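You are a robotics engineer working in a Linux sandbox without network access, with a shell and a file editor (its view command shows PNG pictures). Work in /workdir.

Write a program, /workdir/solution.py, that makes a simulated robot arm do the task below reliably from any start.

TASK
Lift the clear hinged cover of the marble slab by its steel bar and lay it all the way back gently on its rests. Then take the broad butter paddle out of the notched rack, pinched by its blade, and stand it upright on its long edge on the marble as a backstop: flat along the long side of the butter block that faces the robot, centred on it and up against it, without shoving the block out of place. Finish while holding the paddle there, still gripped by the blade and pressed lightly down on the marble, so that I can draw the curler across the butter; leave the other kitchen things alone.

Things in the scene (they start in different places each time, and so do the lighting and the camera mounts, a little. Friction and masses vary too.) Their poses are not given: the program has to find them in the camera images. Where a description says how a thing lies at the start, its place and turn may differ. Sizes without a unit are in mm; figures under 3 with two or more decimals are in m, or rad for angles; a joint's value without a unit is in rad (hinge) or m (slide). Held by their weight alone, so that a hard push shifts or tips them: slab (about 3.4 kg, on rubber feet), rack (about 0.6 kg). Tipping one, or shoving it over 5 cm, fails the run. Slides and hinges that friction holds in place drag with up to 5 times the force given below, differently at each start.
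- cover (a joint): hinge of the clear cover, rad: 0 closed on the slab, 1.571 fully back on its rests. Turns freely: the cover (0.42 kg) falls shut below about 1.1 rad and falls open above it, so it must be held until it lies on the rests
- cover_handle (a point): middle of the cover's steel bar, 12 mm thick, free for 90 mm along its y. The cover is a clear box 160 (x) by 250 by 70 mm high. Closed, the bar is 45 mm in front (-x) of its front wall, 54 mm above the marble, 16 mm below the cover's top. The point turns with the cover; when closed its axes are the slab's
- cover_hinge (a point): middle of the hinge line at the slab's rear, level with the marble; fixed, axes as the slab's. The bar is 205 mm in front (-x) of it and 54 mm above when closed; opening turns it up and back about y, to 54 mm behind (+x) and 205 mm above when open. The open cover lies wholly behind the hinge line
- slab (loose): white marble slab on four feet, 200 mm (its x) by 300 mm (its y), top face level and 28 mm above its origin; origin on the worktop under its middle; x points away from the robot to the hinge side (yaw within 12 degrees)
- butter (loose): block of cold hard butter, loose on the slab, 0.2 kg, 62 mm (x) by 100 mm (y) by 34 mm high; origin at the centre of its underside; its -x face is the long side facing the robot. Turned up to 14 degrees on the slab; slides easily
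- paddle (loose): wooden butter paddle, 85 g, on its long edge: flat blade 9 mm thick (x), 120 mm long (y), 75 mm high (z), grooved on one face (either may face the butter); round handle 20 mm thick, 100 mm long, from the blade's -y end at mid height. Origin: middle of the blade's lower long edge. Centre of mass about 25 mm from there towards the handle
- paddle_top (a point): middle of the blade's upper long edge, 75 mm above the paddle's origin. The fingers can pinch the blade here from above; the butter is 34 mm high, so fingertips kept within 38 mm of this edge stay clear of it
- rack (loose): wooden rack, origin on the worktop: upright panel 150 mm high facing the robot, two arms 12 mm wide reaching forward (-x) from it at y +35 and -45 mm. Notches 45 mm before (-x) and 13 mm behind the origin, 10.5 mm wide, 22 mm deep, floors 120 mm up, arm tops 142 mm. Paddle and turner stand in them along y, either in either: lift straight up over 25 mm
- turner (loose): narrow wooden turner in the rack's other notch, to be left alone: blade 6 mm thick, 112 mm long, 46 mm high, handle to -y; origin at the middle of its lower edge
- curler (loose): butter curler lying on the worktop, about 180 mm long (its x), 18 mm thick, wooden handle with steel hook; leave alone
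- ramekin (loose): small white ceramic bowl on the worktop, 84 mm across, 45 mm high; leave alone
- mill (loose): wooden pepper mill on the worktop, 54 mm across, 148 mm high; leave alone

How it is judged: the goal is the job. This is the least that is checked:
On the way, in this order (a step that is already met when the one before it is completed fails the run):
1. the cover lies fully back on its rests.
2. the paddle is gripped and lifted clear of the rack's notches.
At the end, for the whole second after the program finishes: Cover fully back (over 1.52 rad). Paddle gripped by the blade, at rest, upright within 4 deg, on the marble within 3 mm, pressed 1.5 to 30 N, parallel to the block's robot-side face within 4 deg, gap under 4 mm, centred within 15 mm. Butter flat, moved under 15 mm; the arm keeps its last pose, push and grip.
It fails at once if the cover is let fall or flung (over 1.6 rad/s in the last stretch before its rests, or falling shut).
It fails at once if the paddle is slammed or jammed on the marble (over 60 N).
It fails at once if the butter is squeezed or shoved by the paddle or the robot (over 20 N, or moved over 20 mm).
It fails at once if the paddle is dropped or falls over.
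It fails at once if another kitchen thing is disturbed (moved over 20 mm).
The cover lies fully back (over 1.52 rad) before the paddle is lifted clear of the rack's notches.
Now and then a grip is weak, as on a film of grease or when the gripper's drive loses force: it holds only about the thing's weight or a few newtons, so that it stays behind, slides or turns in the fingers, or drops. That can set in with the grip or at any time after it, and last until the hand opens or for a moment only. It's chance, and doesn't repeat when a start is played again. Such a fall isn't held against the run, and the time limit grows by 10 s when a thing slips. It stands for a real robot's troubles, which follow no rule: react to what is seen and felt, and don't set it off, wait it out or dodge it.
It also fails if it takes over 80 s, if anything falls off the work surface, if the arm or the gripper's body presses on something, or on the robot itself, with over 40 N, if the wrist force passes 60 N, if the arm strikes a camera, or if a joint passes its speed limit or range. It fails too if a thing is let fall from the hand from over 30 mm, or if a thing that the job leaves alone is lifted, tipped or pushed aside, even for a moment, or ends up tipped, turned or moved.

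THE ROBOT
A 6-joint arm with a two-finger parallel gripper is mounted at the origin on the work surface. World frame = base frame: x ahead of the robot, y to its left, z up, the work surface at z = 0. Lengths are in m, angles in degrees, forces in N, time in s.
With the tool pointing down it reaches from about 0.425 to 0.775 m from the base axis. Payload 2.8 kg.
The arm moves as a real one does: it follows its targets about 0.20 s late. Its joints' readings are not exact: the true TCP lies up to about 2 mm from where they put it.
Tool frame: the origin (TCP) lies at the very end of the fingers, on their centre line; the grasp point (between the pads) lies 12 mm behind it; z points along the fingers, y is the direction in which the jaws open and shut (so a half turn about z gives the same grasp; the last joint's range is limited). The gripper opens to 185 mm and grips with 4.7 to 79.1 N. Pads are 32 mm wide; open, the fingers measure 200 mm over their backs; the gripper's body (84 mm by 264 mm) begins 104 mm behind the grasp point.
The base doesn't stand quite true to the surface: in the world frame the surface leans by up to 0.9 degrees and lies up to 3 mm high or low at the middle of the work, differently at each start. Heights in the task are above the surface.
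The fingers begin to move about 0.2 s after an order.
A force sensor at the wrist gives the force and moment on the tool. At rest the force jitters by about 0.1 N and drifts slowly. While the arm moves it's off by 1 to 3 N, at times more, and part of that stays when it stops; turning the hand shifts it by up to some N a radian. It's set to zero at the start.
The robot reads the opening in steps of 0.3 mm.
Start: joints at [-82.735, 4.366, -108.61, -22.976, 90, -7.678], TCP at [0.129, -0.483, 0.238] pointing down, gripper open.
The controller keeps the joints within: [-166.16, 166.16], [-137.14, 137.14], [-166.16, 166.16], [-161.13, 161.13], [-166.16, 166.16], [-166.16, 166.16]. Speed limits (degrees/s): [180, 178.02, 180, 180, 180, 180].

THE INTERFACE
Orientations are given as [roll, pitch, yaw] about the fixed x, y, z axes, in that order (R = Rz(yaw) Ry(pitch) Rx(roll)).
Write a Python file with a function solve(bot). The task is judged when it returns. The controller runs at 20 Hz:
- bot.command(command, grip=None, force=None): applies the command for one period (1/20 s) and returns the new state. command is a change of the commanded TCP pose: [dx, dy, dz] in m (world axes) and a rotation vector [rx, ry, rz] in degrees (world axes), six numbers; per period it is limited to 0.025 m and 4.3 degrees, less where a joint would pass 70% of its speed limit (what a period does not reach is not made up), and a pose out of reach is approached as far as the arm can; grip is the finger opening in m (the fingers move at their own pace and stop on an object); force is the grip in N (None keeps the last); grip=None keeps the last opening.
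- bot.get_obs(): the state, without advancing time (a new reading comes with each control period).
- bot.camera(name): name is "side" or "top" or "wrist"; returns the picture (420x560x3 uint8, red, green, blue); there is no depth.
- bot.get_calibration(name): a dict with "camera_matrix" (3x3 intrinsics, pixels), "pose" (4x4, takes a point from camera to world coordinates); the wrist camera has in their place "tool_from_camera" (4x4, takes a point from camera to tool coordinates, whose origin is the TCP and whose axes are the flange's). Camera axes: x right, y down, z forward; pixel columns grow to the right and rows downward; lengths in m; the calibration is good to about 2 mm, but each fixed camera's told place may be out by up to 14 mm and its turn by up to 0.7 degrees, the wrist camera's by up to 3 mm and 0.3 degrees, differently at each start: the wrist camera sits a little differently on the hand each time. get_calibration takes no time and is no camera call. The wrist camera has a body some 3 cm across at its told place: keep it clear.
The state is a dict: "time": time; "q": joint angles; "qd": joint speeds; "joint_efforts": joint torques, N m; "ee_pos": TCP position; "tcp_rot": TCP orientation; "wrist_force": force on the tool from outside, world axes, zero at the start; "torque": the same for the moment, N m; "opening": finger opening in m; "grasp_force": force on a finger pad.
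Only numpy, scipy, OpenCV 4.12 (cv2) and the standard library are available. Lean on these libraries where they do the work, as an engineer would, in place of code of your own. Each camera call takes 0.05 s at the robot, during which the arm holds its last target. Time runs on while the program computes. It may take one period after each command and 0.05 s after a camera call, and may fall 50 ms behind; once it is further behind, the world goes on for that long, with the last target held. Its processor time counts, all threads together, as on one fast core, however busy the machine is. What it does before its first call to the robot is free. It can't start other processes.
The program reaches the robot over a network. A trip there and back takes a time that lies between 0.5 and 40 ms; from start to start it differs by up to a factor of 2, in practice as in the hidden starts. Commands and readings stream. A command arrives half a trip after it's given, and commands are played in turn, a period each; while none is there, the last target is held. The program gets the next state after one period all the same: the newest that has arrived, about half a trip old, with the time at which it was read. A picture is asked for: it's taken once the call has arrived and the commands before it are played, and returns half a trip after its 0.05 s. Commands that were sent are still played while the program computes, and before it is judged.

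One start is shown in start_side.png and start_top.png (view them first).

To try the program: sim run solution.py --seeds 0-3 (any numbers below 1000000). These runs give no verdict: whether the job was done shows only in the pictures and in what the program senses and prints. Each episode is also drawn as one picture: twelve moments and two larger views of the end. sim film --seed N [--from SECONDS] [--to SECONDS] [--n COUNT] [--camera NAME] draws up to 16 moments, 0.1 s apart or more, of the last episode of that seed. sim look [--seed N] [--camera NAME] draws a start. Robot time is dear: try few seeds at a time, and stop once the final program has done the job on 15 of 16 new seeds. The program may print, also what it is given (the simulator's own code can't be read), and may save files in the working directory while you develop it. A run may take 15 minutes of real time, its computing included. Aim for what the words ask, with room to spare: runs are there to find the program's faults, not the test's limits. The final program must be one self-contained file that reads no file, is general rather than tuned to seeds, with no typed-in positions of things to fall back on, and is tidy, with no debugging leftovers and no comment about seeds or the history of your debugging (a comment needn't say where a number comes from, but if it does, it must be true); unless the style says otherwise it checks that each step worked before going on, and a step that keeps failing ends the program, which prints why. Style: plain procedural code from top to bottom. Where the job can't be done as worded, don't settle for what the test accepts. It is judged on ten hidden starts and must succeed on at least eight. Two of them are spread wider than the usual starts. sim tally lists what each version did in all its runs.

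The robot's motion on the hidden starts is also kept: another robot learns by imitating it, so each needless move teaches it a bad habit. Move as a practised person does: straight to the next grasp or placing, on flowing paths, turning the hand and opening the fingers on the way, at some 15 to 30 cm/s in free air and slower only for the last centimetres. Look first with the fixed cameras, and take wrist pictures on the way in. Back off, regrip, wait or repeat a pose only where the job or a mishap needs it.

View /workdir/start_side.png

View /workdir/start_top.png

```bash
cd /workdir; ls -la; sim --help; sim run --help; sim look --help; sim film --help; nproc; python3 -V
```

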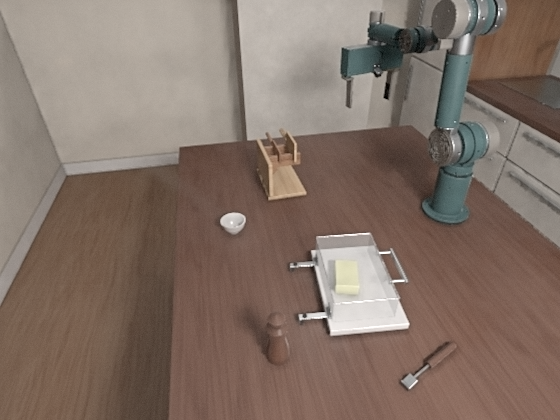

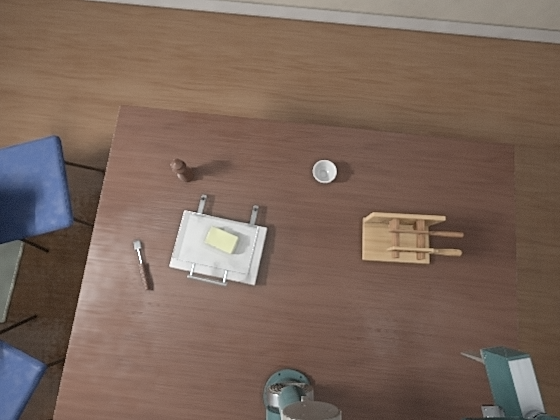

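```text
total 600
drwxr-xr-x  3 agent agent   4096 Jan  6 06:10 .
drwxr-xr-x 23 root  root    4096 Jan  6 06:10 ..
drwxr-xr-x  2 agent agent   4096 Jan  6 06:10 pics
-rw-r--r--  1 agent agent 302324 Jan  1  1970 start_side.png
-rw-r--r--  1 agent agent 295988 Jan  1  1970 start_top.png
usage: sim [-h] {run,look,film,tally} ...

positional arguments:
  {run,look,film,tally}

options:
  -h, --help            show this help message and exit
usage: sim run [-h] [--seeds SEEDS] [--film] program

positional arguments:
  program

options:
  -h, --help     show this help message and exit
  --seeds SEEDS
  --film
usage: sim look [-h] [--seed SEED] [--camera CAMERA]

options:
  -h, --help       show this help message and exit
  --seed SEED
  --camera CAMERA
usage: sim film [-h] [--seed SEED] [--from START] [--to STOP] [--n N]
                [--camera CAMERA]

options:
  -h, --help       show this help message and exit
  --seed SEED
  --from START
  --to STOP
  --n N
  --camera CAMERA
4
Python 3.13.15
```

```bash
cd /workdir; mkdir -p d; cat > probe.py <<'E'
import numpy as np, cv2, pickle, time, os
def solve(bot):
    o=bot.get_obs(); print(o)
    D={'obs':o}
    for c in ['side','top','wrist']:
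        D[c]=(bot.camera(c),bot.get_calibration(c))
        print(c,D[c][1])
    n=len([f for f in os.listdir('/workdir/d') if f.startswith('s')])
    pickle.dump(D,open('/workdir/d/s%d.pkl'%n,'wb'))
E
sim run probe.py --seeds 0; ls d pics; sim look --seed 1 --camera top; sim tally
```

```text
seed 0: ran (1.46 s)
  peaks (forces smoothed over 0.04 s; joint_speed as a share of its limit): {'wrist_N': 0.14, 'joint_speed': 0.0}
  printed:
    {'time': 0.0, 'q': array([ -82.7360946 ,    4.39648464, -108.6566002 ,  -22.94526473,
             90.00026398,   -7.68052641]), 'qd': array([ 0.08711342, -0.04895304, -0.17210666, -0.07719821, -0.1403373 ,
           -0.00588276]), 'joint_efforts': array([-3.02679902e-02, -2.73618020e+01,  2.38318026e+01, -5.44535670e+00,
           -9.52053830e-03,  1.40335092e-02]), 'ee_pos': array([ 0.12887794, -0.48261984,  0.23773551]), 'tcp_rot': array([-1.79985328e+02,  1.06817540e-01, -7.50555548e+01]), 'wrist_force': array([0., 0., 0.]), 'torque': array([-5.37591137e-05, -7.56407904e-04,  4.57559008e-04]), 'grasp_force': 0.0, 'opening': 0.184704}
    side {'camera_matrix': array([[379.60441042,   0.        , 284.89532386],
           [  0.        , 379.60441042, 213.85700562],
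           [  0.        ,   0.        ,   1.        ]]), 'pose': array([[-0.98032524,  0.09240132, -0.17442596,  0.80271758],
           [ 0.19571571,  0.56983444, -0.79811282,  0.97146101],
           [ 0.02564724, -0.81654804, -0.57670747,  0.78711965],
           [ 0.        ,  0.        ,  0.        ,  1.        ]])}
    top {'camera_matrix': array([[360.63896603,   0.        , 280.90860282],
           [  0.        , 360.63896603, 203.84087275],
           [  0.        ,   0.        ,   1.        ]]), 'pose': array([[-0.01297781, -0.9819226 ,  0.18883747,  0.39042433],
           [-0.99988966,  0.01410919,  0.00464822,  0.05140934],
           [-0.00722854, -0.18875631, -0.98199736,  1.25984361],
           [ 0.        ,  0.        ,  0.        ,  1.        ]])}
    wrist {'camera_matrix': array([[295.42142544,   0.        , 280.33553888],
           [  0.        , 295.42142544, 205.31301909],
           [  0.        ,   0.        ,   1.        ]]), 'tool_from_camera': array([[-4.71850440e-05, -9.71205342e-01, -2.38243954e-01,
             7.92066489e-02],
           [ 9.99999993e-01, -7.16210992e-05,  9.39110943e-05,
            -8.27500175e-03],
           [-1.08270250e-04, -2.38243948e-01,  9.71205338e-01,
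            -2.10810951e-01],
           [ 0.00000000e+00,  0.00000000e+00,  0.00000000e+00,
             1.00000000e+00]])}
1 run
d:
s0.pkl

pics:
picture: /workdir/pics/look_1.png
version 1, probe.py: 1 runs, on seeds 0; peak wrist force 0 N, highest fall 0 mm, largest shift of a thing to be left alone 0 mm
The program as it stands hasn't run.
```

```bash
cd /workdir; sed -i 's/; print(o)//; /print(c,D/d' probe.py; for s in 1 2 3 4 5 6 7 8 9 10 11; do sim run probe.py --seeds $s | head -1; done; ls d; cat > m.py <<'E'
import pickle,cv2,numpy as np
for c in ['top','side']:
    ims=[pickle.load(open(f'd/s{i}.pkl','rb'))[c][0][:,:,::-1] for i in range(12)]
    cv2.imwrite(f'pics/all_{c}.png',np.vstack([np.hstack(ims[i*3:i*3+3]) for i in range(4)]))
for i in range(12):
    D=pickle.load(open(f'd/s{i}.pkl','rb'))
    print(i,D['top'][1]['pose'][:3,3].round(2),D['side'][1]['pose'][:3,3].round(2),D['top'][1]['camera_matrix'][0,0].round(),D['wrist'][1]['tool_from_camera'][:3,3].round(3),D['wrist'][1]['tool_from_camera'][:3,2].round(3),D['wrist'][1]['camera_matrix'][0,0].round(),D['obs']['ee_pos'].round(3),D['obs']['tcp_rot'].round())
E
python3 m.py
```

View /workdir/pics/all_top.png

View /workdir/pics/all_side.png

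```text
seed 1: ran (1.46 s)
seed 2: ran (1.46 s)
seed 3: ran (1.46 s)
seed 4: ran (1.46 s)
seed 5: ran (1.46 s)
seed 6: ran (1.46 s)
seed 7: ran (1.46 s)
seed 8: ran (1.46 s)
seed 9: ran (1.46 s)
seed 10: ran (1.46 s)
seed 11: ran (1.46 s)
s0.pkl
s1.pkl
s10.pkl
s11.pkl
s2.pkl
s3.pkl
s4.pkl
s5.pkl
s6.pkl
s7.pkl
s8.pkl
s9.pkl
0 [0.39 0.05 1.26] [0.8  0.97 0.79] 361.0 [ 0.079 -0.008 -0.211] [-0.238  0.     0.971] 295.0 [ 0.129 -0.483  0.238] [-180.    0.  -75.]
1 [0.38 0.08 1.27] [0.81 0.99 0.79] 361.0 [ 0.079 -0.008 -0.211] [-0.238  0.     0.971] 295.0 [ 0.129 -0.483  0.238] [-180.    0.  -75.]
2 [0.38 0.08 1.29] [0.8  0.99 0.83] 361.0 [ 0.079 -0.008 -0.211] [-0.238  0.     0.971] 295.0 [ 0.129 -0.483  0.238] [-180.    0.  -75.]
3 [0.37 0.07 1.28] [0.77 1.01 0.79] 361.0 [ 0.079 -0.008 -0.211] [-0.238  0.     0.971] 295.0 [ 0.129 -0.483  0.238] [-180.    0.  -75.]
4 [0.38 0.06 1.28] [0.82 0.96 0.81] 361.0 [ 0.079 -0.008 -0.211] [-0.238  0.     0.971] 295.0 [ 0.129 -0.483  0.238] [-180.    0.  -75.]
5 [0.38 0.07 1.26] [0.78 0.98 0.81] 361.0 [ 0.079 -0.008 -0.211] [-0.238  0.     0.971] 295.0 [ 0.129 -0.483  0.238] [-180.    0.  -75.]
6 [0.41 0.06 1.27] [0.81 0.98 0.8 ] 361.0 [ 0.079 -0.008 -0.211] [-0.238  0.     0.971] 295.0 [ 0.129 -0.483  0.238] [-180.    0.  -75.]
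7 [0.35 0.05 1.26] [0.78 0.97 0.82] 361.0 [ 0.079 -0.008 -0.211] [-0.238  0.     0.971] 295.0 [ 0.129 -0.483  0.238] [-180.    0.  -75.]
8 [0.41 0.08 1.28] [0.82 0.98 0.82] 361.0 [ 0.079 -0.008 -0.211] [-0.238  0.     0.971] 295.0 [ 0.129 -0.483  0.238] [-180.    0.  -75.]
9 [0.4  0.08 1.28] [0.82 1.   0.79] 361.0 [ 0.079 -0.008 -0.211] [-0.238  0.     0.971] 295.0 [ 0.129 -0.483  0.238] [-180.    0.  -75.]
10 [0.42 0.05 1.29] [0.83 1.   0.83] 361.0 [ 0.079 -0.008 -0.211] [-0.238  0.     0.971] 295.0 [ 0.129 -0.483  0.238] [-180.    0.  -75.]
11 [0.36 0.07 1.28] [0.81 0.98 0.82] 361.0 [ 0.079 -0.008 -0.211] [-0.238  0.     0.971] 295.0 [ 0.129 -0.483  0.238] [-180.    0.  -75.]
```

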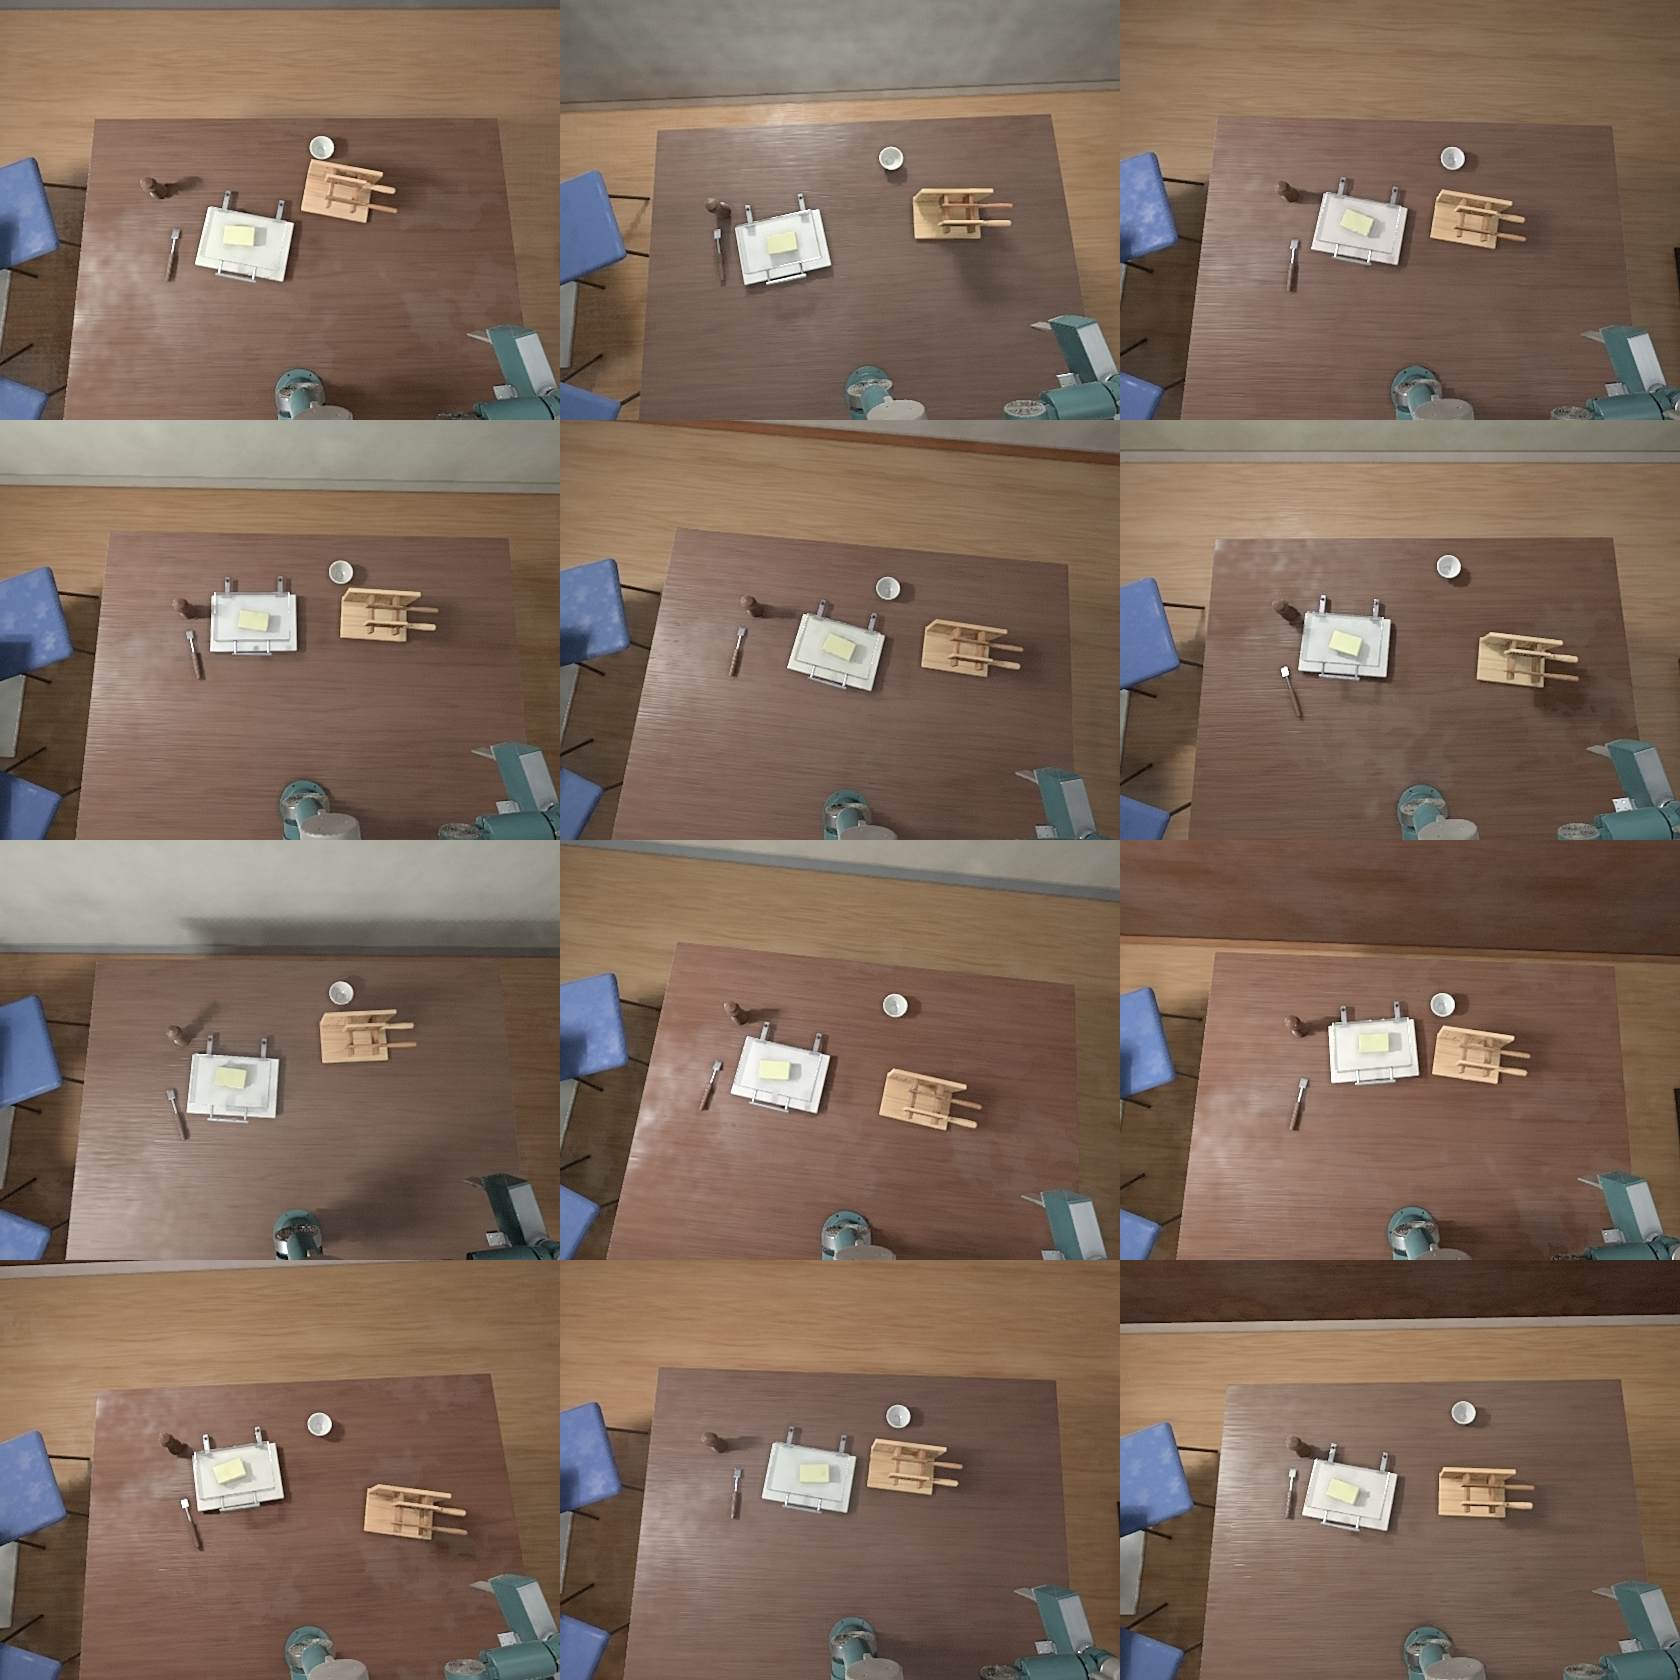

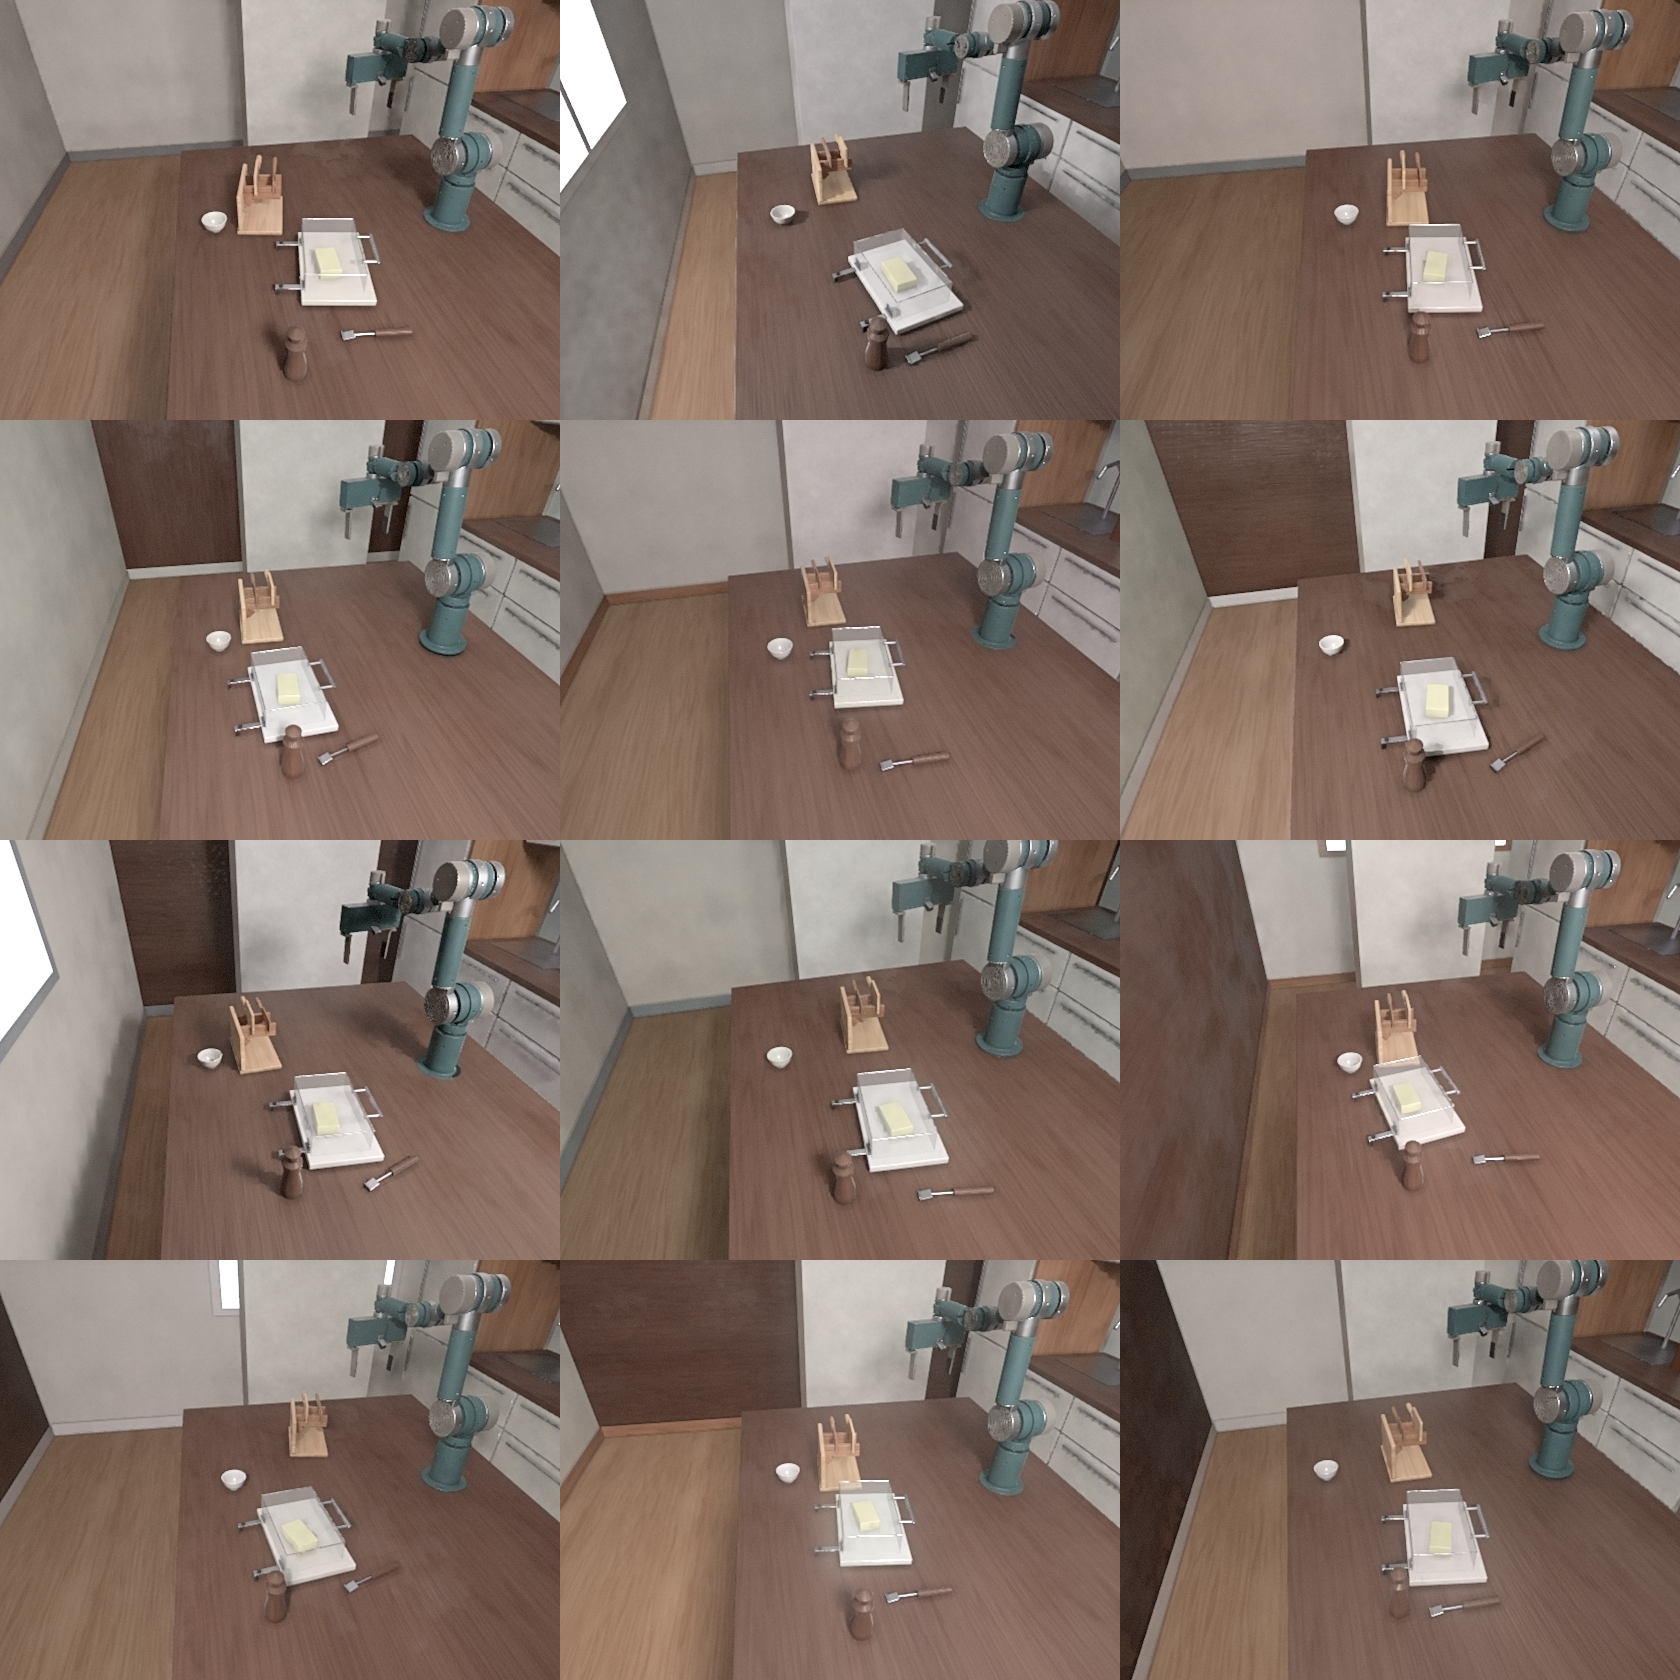

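```bash
cd /workdir; cat > m2.py <<'E'
import pickle,cv2,numpy as np
def back(cal,uv,z):
    K,T=cal['camera_matrix'],cal['pose']
    d=T[:3,:3]@np.linalg.inv(K)@np.r_[uv,1]; return T[:3,3]+d*(z-T[2,3])/d[2]
A=[];B=[]
for i in range(12):
    D=pickle.load(open(f'd/s{i}.pkl','rb')); im,cal=D['top']
    f=im.astype(int)
    w=(f.min(2)>165).astype(np.uint8)
    n,l,s,c=cv2.connectedComponentsWithStats(cv2.morphologyEx(w,cv2.MORPH_OPEN,np.ones((5,5))))
    k=1+np.argmax(s[1:,4]); 
    r=((f[...,0]>170)&(f[...,0]-f[...,2]>55)&(f[...,1]>125)&(f[...,0]-f[...,1]>15)).astype(np.uint8); r[:130]=0
    n,l,s2,c2=cv2.connectedComponentsWithStats(cv2.morphologyEx(r,cv2.MORPH_CLOSE,np.ones((5,5))))
    k2=1+np.argmax(s2[1:,4])
    print(i,back(cal,c[k],.028).round(3),back(cal,c2[k2],.08).round(3))
    A.append(cv2.resize(cv2.getRectSubPix(im,(130,110),tuple(c[k].round()+.5)),None,fx=4,fy=4,interpolation=cv2.INTER_CUBIC))
    B.append(cv2.resize(cv2.getRectSubPix(im,(130,110),tuple(c2[k2].round()+.5)),None,fx=4,fy=4,interpolation=cv2.INTER_CUBIC))
cv2.imwrite('pics/z.png',np.vstack([np.hstack(A[:3]),np.hstack(B[:3]),np.hstack(B[3:6]),np.hstack(B[6:9])])[:,:,::-1])
cv2.imwrite('pics/w.png',D['wrist'][0][:,:,::-1])
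E
python3 m2.py
```

View /workdir/pics/z.png

View /workdir/pics/w.png

```text
0 [0.491 0.184 0.028] [ 0.656 -0.137  0.08 ]
1 [0.476 0.292 0.028] [0.826 0.814 0.08 ]
2 [0.544 0.206 0.028] [ 0.57  -0.153  0.08 ]
3 [0.603 0.179 0.028] [ 0.62 -0.22  0.08]
4 [0.525 0.092 0.028] [ 0.554 -0.293  0.08 ]
5 [0.545 0.256 0.028] [ 0.467 -0.265  0.08 ]
6 [1.295 0.602 0.028] [ 0.639 -0.185  0.08 ]
7 [0.489 0.279 0.028] [ 0.454 -0.18   0.08 ]
8 [0.595 0.144 0.028] [ 0.581 -0.188  0.08 ]
9 [0.602 0.225 0.028] [0.824 0.81  0.08 ]
10 [0.547 0.17  0.028] [ 0.58  -0.142  0.08 ]
11 [0.5   0.263 0.028] [0.774 0.842 0.08 ]
```

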